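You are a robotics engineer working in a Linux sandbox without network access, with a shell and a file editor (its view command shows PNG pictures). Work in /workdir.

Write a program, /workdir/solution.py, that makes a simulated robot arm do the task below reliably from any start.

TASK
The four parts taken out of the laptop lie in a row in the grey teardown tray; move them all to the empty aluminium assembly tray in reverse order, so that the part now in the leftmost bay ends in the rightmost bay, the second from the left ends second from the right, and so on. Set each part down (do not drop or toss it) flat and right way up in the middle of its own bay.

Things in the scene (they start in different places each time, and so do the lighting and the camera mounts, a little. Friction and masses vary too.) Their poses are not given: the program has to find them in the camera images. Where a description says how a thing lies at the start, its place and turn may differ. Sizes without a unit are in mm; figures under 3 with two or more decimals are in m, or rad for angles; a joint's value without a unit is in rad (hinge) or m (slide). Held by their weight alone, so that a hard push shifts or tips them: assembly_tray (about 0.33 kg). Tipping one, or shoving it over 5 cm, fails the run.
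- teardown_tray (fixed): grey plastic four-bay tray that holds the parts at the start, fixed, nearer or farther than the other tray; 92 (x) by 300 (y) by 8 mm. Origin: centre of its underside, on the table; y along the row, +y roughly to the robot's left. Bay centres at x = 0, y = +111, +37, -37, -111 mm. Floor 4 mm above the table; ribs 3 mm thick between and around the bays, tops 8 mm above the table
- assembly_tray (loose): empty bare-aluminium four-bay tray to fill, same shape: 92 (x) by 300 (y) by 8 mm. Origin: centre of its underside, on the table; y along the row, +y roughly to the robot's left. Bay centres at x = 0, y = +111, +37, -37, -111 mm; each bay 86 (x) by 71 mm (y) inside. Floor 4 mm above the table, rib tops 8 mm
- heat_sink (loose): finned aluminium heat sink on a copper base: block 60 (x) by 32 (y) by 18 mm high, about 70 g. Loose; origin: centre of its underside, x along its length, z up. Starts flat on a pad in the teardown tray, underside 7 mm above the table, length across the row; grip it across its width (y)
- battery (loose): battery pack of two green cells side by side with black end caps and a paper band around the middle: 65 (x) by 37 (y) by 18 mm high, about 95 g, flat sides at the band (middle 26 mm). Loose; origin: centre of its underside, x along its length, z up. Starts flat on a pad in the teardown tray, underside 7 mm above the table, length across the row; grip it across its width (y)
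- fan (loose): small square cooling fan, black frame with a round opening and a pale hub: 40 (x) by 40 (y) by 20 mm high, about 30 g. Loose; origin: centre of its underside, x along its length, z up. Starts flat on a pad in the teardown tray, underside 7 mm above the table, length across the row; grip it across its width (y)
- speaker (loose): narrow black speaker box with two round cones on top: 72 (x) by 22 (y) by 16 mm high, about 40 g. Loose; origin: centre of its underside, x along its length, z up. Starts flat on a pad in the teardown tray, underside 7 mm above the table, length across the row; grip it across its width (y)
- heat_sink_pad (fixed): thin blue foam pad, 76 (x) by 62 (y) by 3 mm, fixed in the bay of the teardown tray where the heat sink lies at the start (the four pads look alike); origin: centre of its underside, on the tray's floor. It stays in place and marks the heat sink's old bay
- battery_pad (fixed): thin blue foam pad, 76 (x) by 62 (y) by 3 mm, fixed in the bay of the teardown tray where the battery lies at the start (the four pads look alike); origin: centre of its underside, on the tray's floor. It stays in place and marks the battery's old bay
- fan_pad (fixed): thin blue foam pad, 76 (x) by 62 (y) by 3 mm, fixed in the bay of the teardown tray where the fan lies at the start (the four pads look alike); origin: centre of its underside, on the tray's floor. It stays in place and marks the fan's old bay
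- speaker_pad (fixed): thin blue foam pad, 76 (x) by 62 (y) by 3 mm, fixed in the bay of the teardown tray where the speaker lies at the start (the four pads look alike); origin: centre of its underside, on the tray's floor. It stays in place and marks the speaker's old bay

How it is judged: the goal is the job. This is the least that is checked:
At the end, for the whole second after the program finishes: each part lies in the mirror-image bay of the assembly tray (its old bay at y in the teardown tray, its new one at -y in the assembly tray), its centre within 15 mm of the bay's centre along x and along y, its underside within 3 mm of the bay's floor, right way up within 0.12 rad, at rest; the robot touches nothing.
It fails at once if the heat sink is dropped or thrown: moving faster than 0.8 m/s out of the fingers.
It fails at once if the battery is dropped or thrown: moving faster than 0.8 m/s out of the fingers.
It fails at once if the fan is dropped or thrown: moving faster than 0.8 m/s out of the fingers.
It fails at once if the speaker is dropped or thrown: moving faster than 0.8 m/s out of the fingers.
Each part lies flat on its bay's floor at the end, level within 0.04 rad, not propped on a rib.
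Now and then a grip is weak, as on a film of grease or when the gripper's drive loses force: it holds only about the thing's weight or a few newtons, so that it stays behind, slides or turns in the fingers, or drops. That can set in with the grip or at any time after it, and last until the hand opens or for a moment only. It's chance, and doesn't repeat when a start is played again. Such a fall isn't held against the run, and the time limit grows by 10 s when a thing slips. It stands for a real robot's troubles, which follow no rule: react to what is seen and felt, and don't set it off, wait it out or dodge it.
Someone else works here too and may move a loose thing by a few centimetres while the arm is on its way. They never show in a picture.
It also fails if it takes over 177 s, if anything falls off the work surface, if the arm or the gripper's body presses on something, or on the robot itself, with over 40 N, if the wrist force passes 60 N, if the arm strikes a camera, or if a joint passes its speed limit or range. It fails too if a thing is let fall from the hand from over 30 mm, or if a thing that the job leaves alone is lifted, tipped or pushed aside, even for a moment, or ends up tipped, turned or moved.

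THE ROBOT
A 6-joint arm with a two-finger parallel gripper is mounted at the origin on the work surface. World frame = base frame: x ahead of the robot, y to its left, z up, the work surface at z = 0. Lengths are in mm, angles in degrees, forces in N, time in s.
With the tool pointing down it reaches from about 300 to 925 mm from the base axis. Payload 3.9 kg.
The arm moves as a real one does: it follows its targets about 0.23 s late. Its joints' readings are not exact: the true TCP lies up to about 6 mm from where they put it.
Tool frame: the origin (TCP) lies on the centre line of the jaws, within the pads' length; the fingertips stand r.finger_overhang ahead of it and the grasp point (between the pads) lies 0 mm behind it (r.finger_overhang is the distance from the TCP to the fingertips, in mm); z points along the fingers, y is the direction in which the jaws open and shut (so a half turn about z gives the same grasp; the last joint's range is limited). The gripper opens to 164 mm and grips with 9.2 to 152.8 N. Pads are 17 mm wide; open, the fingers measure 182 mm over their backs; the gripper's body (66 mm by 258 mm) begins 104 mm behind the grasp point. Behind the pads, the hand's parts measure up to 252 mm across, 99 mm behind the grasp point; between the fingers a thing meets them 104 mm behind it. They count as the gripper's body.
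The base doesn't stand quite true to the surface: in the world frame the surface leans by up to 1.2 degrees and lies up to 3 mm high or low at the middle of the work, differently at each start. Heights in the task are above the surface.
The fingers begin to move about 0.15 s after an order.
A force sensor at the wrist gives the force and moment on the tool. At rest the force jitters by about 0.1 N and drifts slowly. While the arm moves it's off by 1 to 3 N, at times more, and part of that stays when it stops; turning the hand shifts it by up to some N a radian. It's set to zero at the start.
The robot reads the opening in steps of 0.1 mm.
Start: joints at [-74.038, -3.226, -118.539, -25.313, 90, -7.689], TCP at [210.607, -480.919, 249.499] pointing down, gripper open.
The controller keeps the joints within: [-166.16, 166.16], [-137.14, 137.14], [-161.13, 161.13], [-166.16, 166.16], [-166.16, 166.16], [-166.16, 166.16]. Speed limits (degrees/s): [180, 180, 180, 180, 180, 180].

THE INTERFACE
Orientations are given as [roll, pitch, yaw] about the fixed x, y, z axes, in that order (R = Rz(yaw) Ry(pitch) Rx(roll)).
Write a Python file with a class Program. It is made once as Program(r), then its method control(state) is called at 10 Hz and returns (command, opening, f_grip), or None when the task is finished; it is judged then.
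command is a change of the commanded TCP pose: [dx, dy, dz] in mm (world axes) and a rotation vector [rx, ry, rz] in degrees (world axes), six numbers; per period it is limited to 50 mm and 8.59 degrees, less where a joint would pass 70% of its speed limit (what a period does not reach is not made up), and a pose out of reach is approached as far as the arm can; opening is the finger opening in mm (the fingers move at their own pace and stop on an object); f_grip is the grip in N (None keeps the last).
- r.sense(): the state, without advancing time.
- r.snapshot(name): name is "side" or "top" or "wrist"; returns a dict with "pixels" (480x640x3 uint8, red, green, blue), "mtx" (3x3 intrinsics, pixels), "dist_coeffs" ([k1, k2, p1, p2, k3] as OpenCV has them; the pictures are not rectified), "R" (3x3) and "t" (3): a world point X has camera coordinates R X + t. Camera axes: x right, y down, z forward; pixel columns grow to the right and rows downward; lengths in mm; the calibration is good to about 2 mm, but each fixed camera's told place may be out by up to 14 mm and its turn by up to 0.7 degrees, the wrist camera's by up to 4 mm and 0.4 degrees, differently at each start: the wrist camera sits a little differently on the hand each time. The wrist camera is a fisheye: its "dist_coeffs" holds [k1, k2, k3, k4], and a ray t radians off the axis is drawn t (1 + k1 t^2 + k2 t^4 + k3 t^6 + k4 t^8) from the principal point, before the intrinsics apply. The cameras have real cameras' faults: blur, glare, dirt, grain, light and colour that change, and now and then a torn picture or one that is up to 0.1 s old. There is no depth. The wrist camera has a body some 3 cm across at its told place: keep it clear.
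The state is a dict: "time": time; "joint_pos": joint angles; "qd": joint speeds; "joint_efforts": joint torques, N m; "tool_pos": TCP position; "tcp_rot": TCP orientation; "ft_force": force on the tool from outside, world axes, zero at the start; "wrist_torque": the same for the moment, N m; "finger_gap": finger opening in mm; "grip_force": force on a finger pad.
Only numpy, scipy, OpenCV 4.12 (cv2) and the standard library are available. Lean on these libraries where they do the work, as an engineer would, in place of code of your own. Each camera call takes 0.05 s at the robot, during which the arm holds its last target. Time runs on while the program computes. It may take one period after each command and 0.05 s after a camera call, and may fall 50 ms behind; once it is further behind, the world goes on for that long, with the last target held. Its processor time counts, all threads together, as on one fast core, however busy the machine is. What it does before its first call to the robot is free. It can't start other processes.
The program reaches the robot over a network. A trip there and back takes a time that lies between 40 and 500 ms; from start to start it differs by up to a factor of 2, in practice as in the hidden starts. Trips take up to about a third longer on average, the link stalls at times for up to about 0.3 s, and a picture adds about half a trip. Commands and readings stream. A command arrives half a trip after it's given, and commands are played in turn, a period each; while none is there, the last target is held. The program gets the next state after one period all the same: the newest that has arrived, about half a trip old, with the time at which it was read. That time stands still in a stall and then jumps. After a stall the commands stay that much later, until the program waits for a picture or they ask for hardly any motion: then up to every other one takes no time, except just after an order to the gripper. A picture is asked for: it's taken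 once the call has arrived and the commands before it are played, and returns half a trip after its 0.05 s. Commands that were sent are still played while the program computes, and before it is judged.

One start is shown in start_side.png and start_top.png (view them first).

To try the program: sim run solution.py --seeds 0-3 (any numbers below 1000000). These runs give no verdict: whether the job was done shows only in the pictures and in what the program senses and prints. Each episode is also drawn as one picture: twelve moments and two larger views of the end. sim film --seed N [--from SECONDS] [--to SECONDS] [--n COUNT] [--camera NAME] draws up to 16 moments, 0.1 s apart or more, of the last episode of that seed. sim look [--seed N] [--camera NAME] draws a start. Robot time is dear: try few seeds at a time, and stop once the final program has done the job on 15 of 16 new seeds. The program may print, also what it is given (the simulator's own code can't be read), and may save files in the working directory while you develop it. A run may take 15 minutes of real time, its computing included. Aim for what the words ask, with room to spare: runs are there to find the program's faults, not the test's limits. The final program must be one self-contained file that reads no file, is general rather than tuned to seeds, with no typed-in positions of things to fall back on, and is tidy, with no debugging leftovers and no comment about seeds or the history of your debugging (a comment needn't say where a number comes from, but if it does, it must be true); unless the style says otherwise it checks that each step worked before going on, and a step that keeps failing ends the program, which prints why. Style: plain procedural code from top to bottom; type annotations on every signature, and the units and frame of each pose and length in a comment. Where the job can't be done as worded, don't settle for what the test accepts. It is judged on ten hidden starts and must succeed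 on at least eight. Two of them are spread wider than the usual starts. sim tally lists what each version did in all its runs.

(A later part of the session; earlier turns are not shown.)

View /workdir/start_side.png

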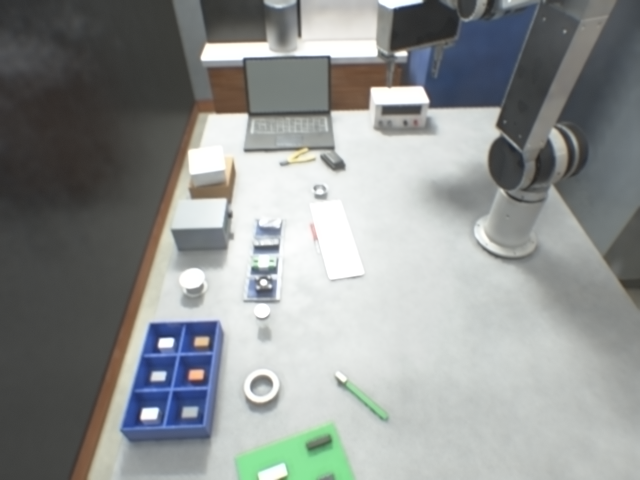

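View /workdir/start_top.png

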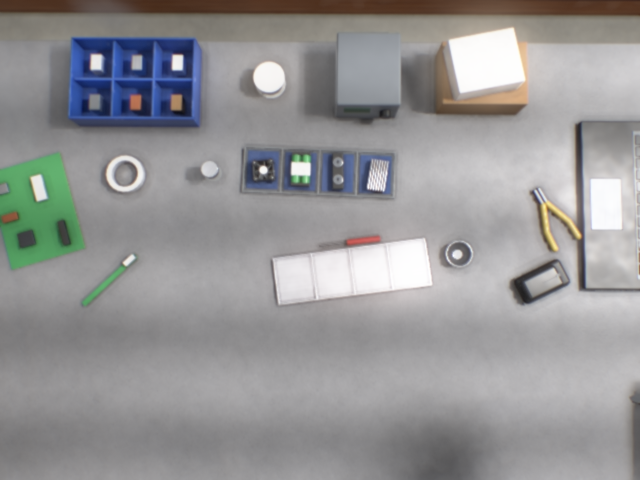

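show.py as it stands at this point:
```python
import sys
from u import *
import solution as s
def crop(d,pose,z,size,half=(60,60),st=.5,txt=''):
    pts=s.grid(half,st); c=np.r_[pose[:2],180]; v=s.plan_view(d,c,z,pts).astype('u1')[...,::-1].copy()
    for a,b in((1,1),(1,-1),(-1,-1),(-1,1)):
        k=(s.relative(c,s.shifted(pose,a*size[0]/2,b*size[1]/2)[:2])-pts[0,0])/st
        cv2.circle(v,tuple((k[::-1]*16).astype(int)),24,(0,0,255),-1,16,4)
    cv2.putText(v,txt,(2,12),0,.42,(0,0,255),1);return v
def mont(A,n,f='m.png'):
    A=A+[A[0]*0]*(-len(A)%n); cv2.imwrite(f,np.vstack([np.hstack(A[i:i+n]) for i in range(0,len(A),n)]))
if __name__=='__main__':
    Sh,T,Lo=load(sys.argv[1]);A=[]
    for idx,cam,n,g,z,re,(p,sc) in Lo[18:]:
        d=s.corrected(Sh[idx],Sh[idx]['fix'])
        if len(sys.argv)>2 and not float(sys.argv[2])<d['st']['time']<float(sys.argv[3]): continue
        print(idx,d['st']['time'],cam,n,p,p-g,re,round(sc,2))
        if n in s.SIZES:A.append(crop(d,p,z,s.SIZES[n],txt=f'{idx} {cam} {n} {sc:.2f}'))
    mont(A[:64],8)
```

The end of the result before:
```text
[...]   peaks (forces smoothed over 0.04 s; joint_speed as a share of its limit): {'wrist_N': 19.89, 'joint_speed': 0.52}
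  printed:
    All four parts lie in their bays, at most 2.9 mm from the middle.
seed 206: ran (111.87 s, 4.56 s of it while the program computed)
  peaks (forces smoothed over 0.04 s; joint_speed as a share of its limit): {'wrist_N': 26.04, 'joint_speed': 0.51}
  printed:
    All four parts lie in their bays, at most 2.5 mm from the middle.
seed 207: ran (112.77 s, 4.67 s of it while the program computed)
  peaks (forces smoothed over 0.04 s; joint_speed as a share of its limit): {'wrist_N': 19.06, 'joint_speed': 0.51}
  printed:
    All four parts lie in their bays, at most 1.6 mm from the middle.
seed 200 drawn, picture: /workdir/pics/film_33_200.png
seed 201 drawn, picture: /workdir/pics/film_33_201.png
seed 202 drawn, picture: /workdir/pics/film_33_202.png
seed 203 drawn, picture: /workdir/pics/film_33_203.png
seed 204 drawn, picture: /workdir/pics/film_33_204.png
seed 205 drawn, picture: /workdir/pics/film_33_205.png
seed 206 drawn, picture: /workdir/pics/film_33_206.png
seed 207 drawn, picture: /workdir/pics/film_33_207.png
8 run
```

```bash
cd /workdir; sim run solution.py --seeds 208-215
python3 - <<'E'
import cv2,numpy as np,glob,subprocess
A=[]
for s in range(200,216):
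    p=subprocess.run(f'sim look --seed {s} --camera top',shell=True,capture_output=True,text=True).stdout.split()[-1]
    a=cv2.resize(cv2.imread(p),(600,450));b=cv2.imread(glob.glob(f'pics/film_*_{s}.png')[-1])[-450:,600:]
    v=cv2.resize(np.hstack([a[110:330,90:510],b[110:330,90:510]]),None,fx=1.2,fy=1.2);cv2.putText(v,str(s),(3,16),0,.6,(0,0,255),2);A.append(v)
for j in (0,1):cv2.imwrite(f'm{j}.png',np.vstack([np.hstack(A[i:i+2]) for i in range(8*j,8*j+8,2)]))
E
```

View /workdir/m0.png

View /workdir/m1.png

```text
seed 208: ran (113.04 s, 6.84 s of it while the program computed)
  peaks (forces smoothed over 0.04 s; joint_speed as a share of its limit): {'wrist_N': 27.59, 'joint_speed': 0.53}
  printed:
    All four parts lie in their bays, at most 2.4 mm from the middle.
seed 209: ran (122.67 s, 6.31 s of it while the program computed)
  peaks (forces smoothed over 0.04 s; joint_speed as a share of its limit): {'wrist_N': 17.19, 'joint_speed': 0.48}
  printed:
    The fan slipped from the fingers.
    All four parts lie in their bays, at most 3.1 mm from the middle.
seed 210: ran (111.64 s, 4.52 s of it while the program computed)
  peaks (forces smoothed over 0.04 s; joint_speed as a share of its limit): {'wrist_N': 21.67, 'joint_speed': 0.49}
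  printed:
    All four parts lie in their bays, at most 1.6 mm from the middle.
seed 211: ran (132.91 s, 7.12 s of it while the program computed)
  peaks (forces smoothed over 0.04 s; joint_speed as a share of its limit): {'wrist_N': 31.35, 'joint_speed': 0.53}
  printed:
    No firm grip on the heat_sink.
    No firm grip on the heat_sink.
    All four parts lie in their bays, at most 4.2 mm from the middle.
seed 212: ran (113.01 s, 6.31 s of it while the program computed)
  peaks (forces smoothed over 0.04 s; joint_speed as a share of its limit): {'wrist_N': 21.01, 'joint_speed': 0.49}
  printed:
    All four parts lie in their bays, at most 2.7 mm from the middle.
seed 213: ran (118.64 s, 3.73 s of it while the program computed)
  peaks (forces smoothed over 0.04 s; joint_speed as a share of its limit): {'wrist_N': 23.05, 'joint_speed': 0.48}
  printed:
    All four parts lie in their bays, at most 2.9 mm from the middle.
seed 214: ran (106.92 s, 5.41 s of it while the program computed)
  peaks (forces smoothed over 0.04 s; joint_speed as a share of its limit): {'wrist_N': 18.18, 'joint_speed': 0.49}
  printed:
    No firm grip on the fan.
    All four parts lie in their bays, at most 3.3 mm from the middle.
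seed 215: ran (116.33 s, 6.1 s of it while the program computed)
  peaks (forces smoothed over 0.04 s; joint_speed as a share of its limit): {'wrist_N': 23.69, 'joint_speed': 0.49}
  printed:
    All four parts lie in their bays, at most 4.4 mm from the middle.
seed 208 drawn, picture: /workdir/pics/film_41_208.png
seed 209 drawn, picture: /workdir/pics/film_41_209.png
seed 210 drawn, picture: /workdir/pics/film_41_210.png
seed 211 drawn, picture: /workdir/pics/film_41_211.png
seed 212 drawn, picture: /workdir/pics/film_41_212.png
seed 213 drawn, picture: /workdir/pics/film_41_213.png
seed 214 drawn, picture: /workdir/pics/film_41_214.png
seed 215 drawn, picture: /workdir/pics/film_41_215.png
8 run
```

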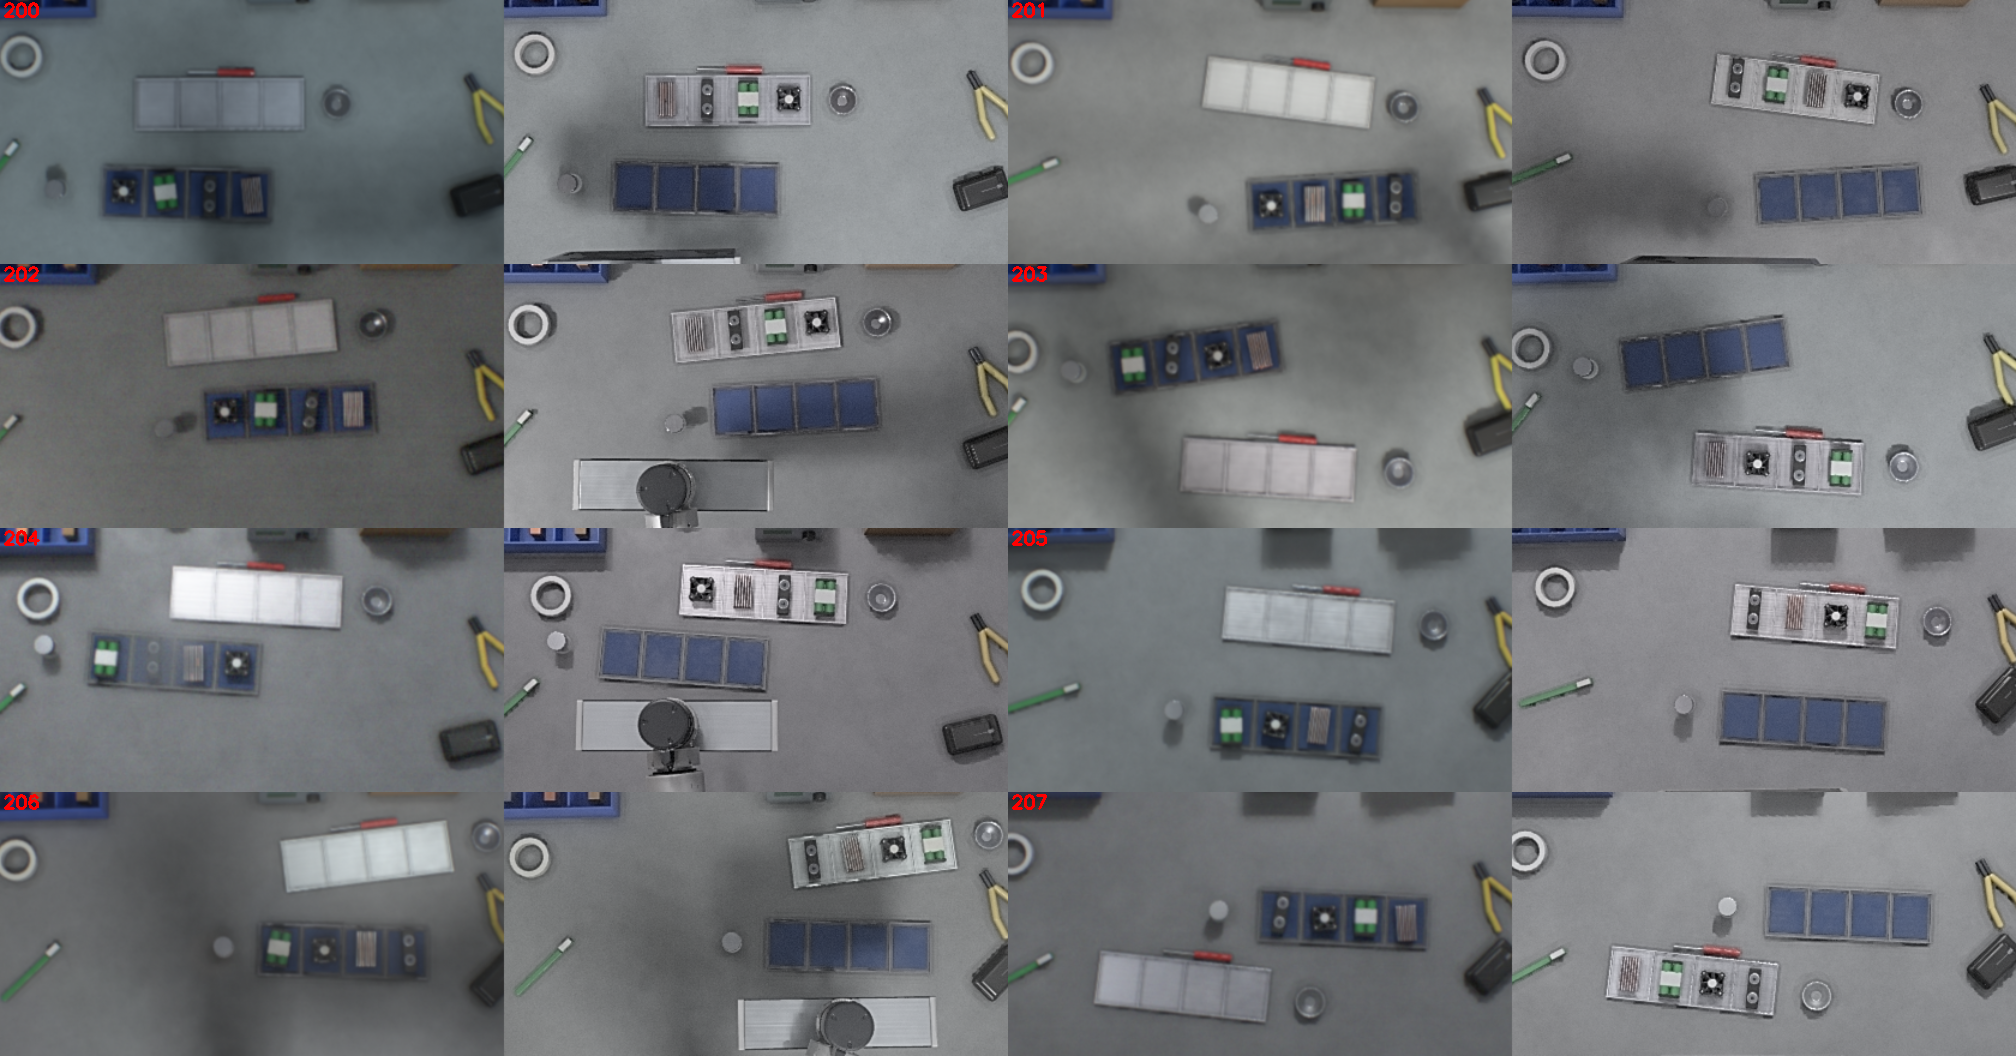

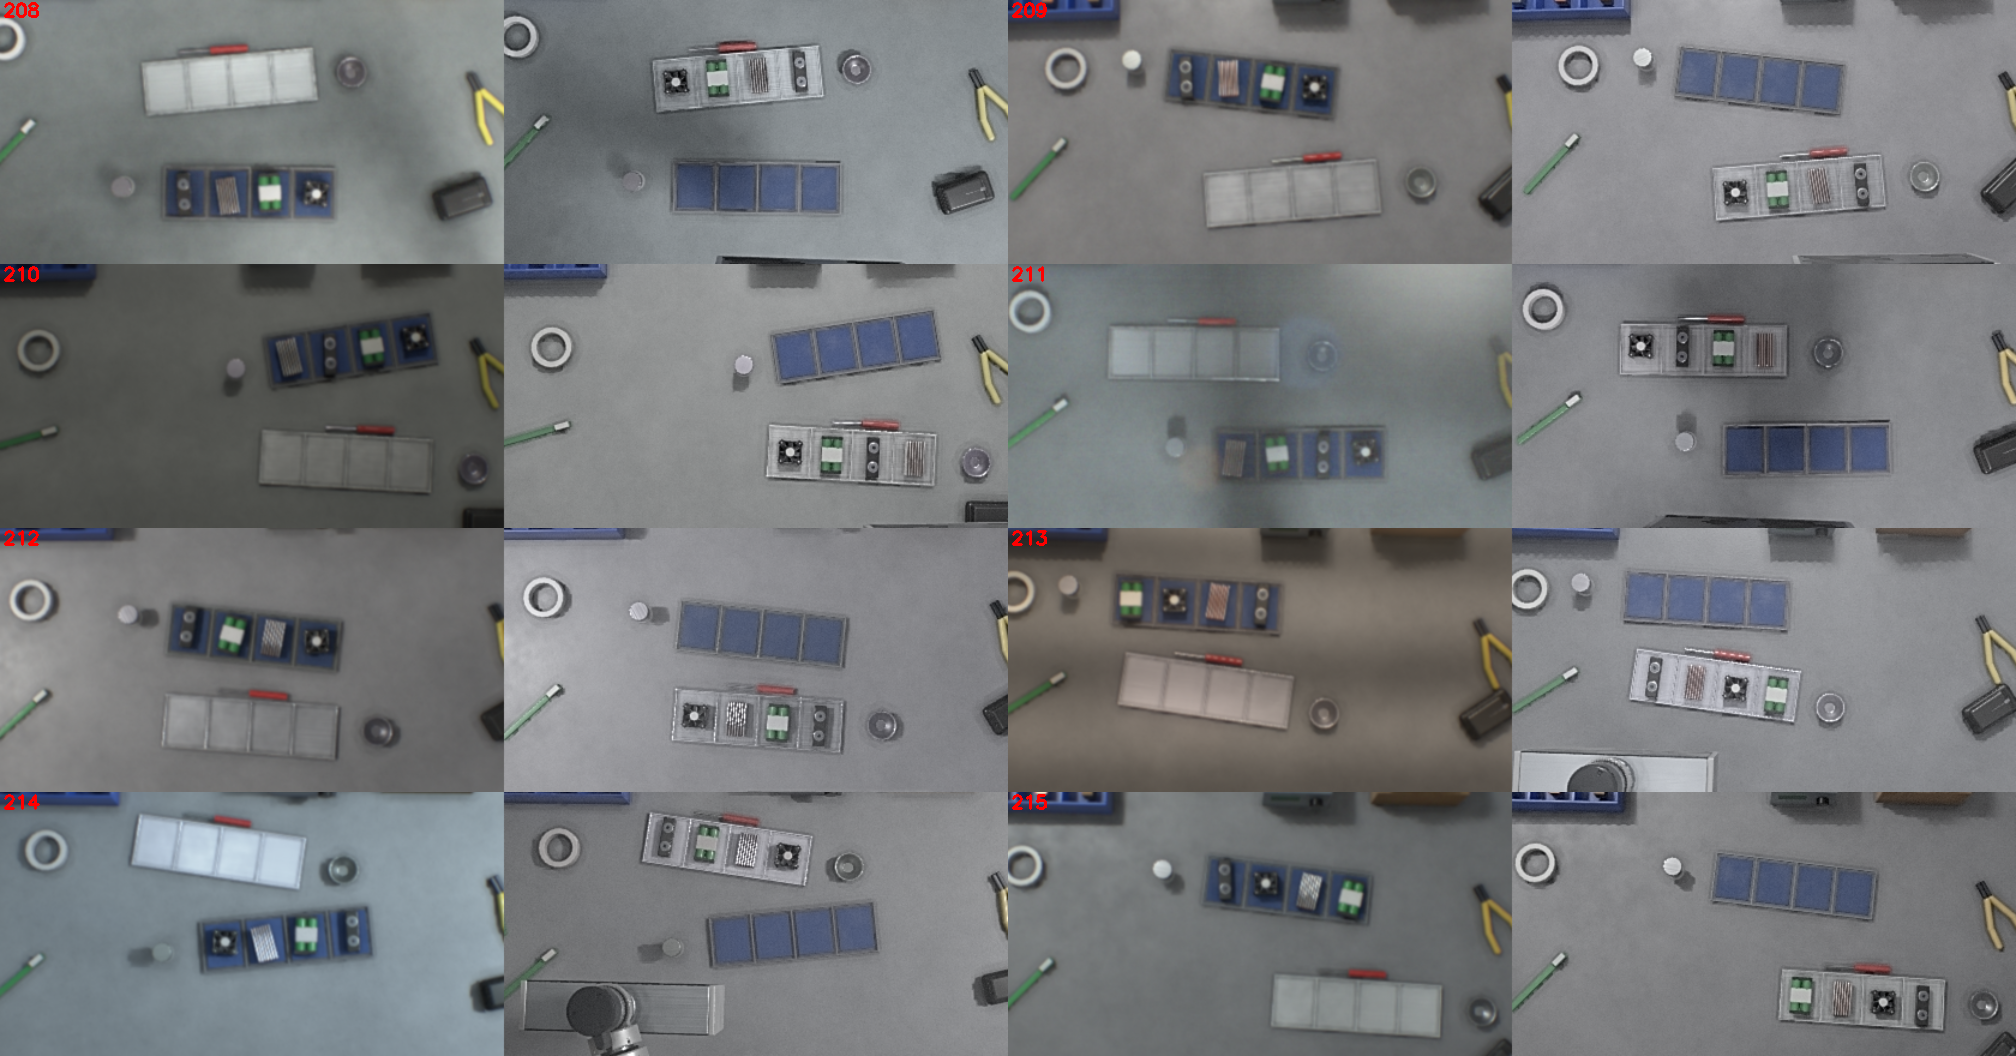

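```bash
cd /workdir; grep -niE 'dbg|seed|open\(|pickle' solution.py; awk 'length>120' solution.py; python3 - <<'E'
import ast,re
src=open('solution.py').read();t=ast.parse(src)
for f in ast.walk(t):
    if isinstance(f,ast.FunctionDef):
        if f.returns is None or any(a.annotation is None and a.arg!='self' for a in f.args.args): print('unannotated',f.name)
        if len(re.findall(r'\b'+f.name+r'\b',src))<2 and f.name!='__init__': print('unused',f.name)
print([c for c in set(re.findall(r'\b[A-Z_]{5,}\b',src)) if src.count(c)<2],len(src.splitlines()))
E
sim tally
```

```text
['TM_CCORR', 'INTER_CUBIC', 'TM_CCOEFF_NORMED', 'BORDER_REPLICATE'] 835
version 1, probe.py: 1 runs, on seeds 0; peak wrist force 3 N, highest fall 0 mm, largest shift of a thing to be left alone 0 mm
version 2, dev.py: 1 runs, on seeds 1; peak wrist force 44 N, highest fall 0 mm, largest shift of a thing to be left alone 0 mm
version 3, dev.py: 4 runs, on seeds 2-5; peak wrist force 19 N, highest fall 0 mm, largest shift of a thing to be left alone 0 mm
version 4, dev.py: 5 runs, on seeds 5-9; peak wrist force 17 N, highest fall 0 mm, largest shift of a thing to be left alone 0 mm
version 5, dev.py: 4 runs, on seeds 10-13; peak wrist force 28 N, highest fall 12 mm, largest shift of a thing to be left alone 6 mm
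version 6, dev.py: 1 runs, on seeds 12; peak wrist force 25 N, highest fall 0 mm, largest shift of a thing to be left alone 0 mm
version 7, solution.py: 8 runs, on seeds 100-107; peak wrist force 32 N, highest fall 0 mm, largest shift of a thing to be left alone 0 mm
version 8, dev.py: 1 runs, on seeds 102; peak wrist force 31 N, highest fall 0 mm, largest shift of a thing to be left alone 0 mm
version 9, solution.py as it stands: 16 runs, on seeds 200-215; peak wrist force 32 N, highest fall 0 mm, largest shift of a thing to be left alone 0 mm
```

```bash
cd /workdir; python3 - <<'E'
from show import *
A=[]
for i in ('26886','92134','old12','11901'):
    Sh=[d for d in load(i)[0] if d['name']=='top' and not d['held']];o=[]
    for d in Sh:
        p=d['pixels'].astype('f4');m=np.clip(np.log((p[...,0]+5)/(p[...,1]+5))-.18,0,.2);m[:125]=0;m[:,:200]=0;m[:,470:]=0;m[330:]=0
        M=cv2.moments(cv2.medianBlur(m,3));o.append(np.r_[d['st']['time'],np.array([M['m10'],M['m01']])/(M['m00']+1e-9)*1.97])
    o=np.array(o);print(i,[(int(t),*(np.array([x,y])-o[0,1:]).round(1).tolist()) for t,x,y in o])
    a,b=[cv2.resize(Sh[k]['pixels'][110:340,130:510,::-1],None,fx=1.7,fy=1.7) for k in (0,-1)];A+=[a,b,cv2.absdiff(a,b)*3]
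mont(A,3)
E
```

View /workdir/m.png

```text
26886 [(0, 0.0, 0.0), (18, 0.1, 0.0), (44, -0.0, -0.0), (59, -0.0, 0.0), (60, 0.1, 0.0), (88, 0.1, 0.0), (108, 0.0, -0.0), (109, 0.1, 0.0), (134, -0.0, -0.0), (147, 0.1, -0.0), (166, 0.0, -0.0)]
92134 [(0, 0.0, 0.0), (18, -2.5, -0.7), (46, -0.4, -0.1), (60, 0.1, -0.2), (61, 0.2, -0.2), (80, 0.4, 0.0), (95, -0.5, -0.1), (96, -0.5, -0.1), (119, -0.5, -0.0), (136, -0.7, -0.5)]
old12 [(0, 0.0, 0.0), (18, 0.1, 0.0), (48, -0.1, -0.1), (64, 1.5, 0.2), (93, -0.0, -0.1), (108, 1.4, 0.2), (109, 1.5, 0.2), (132, 0.1, 0.0), (154, -0.1, -0.1)]
11901 [(0, 0.0, 0.0), (19, 0.2, 0.0), (46, 0.3, -0.0), (61, 1.9, 2.1), (62, 1.5, 2.0), (91, -0.1, 1.7), (92, -0.5, 1.6), (106, -0.3, 1.6), (107, -0.4, 1.6), (132, -0.3, 1.6), (150, -0.4, 1.7)]
```

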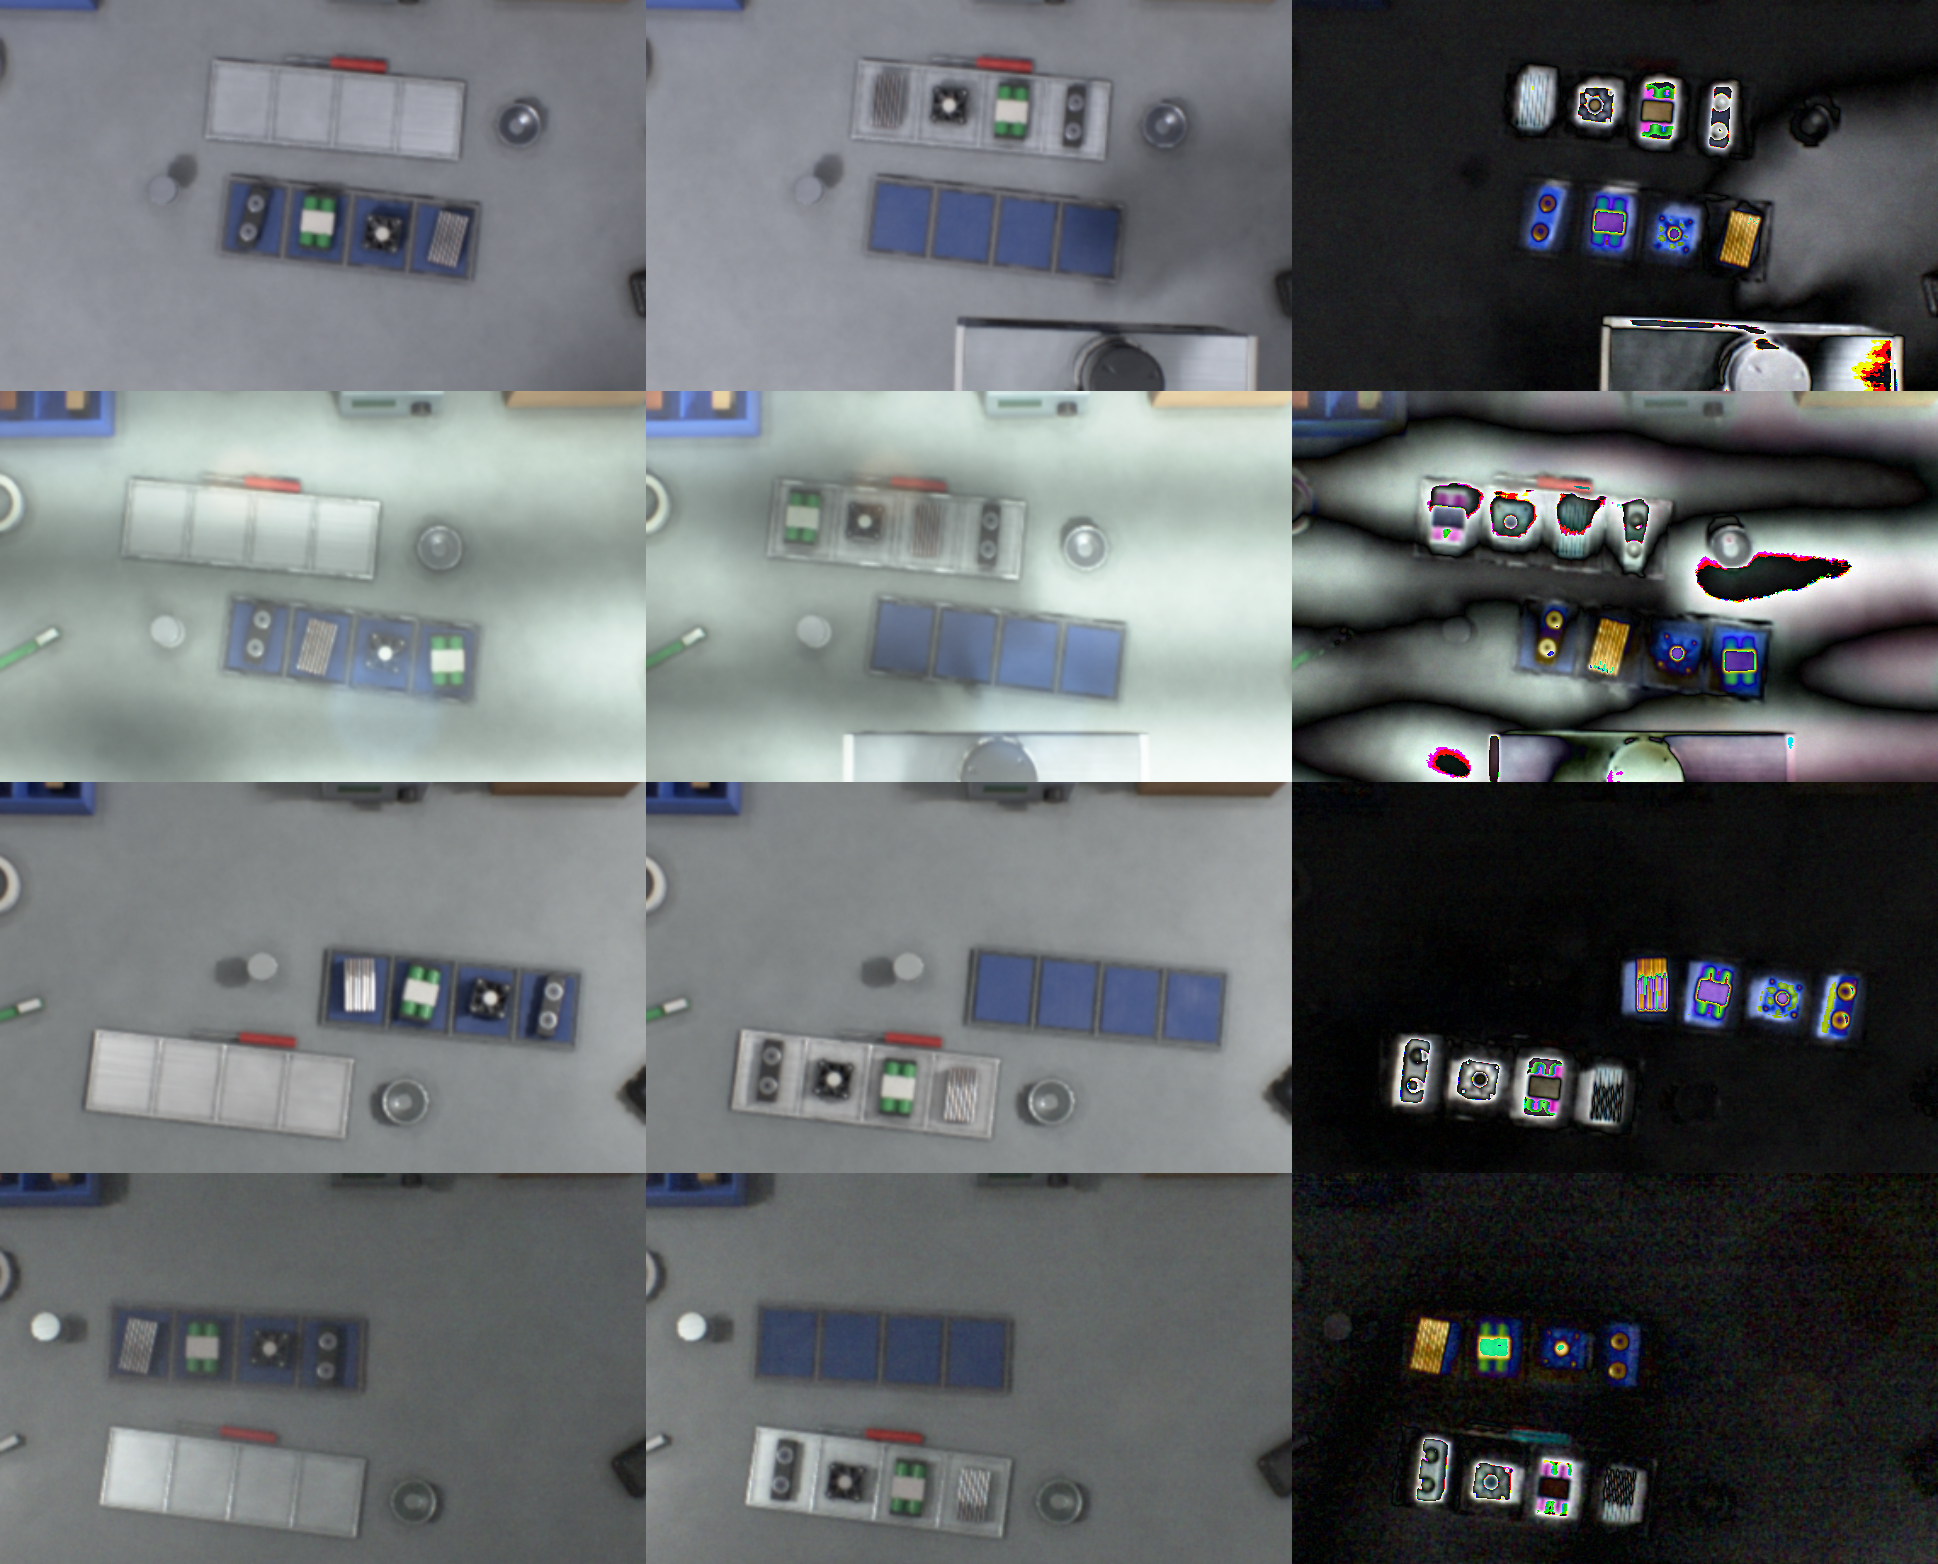

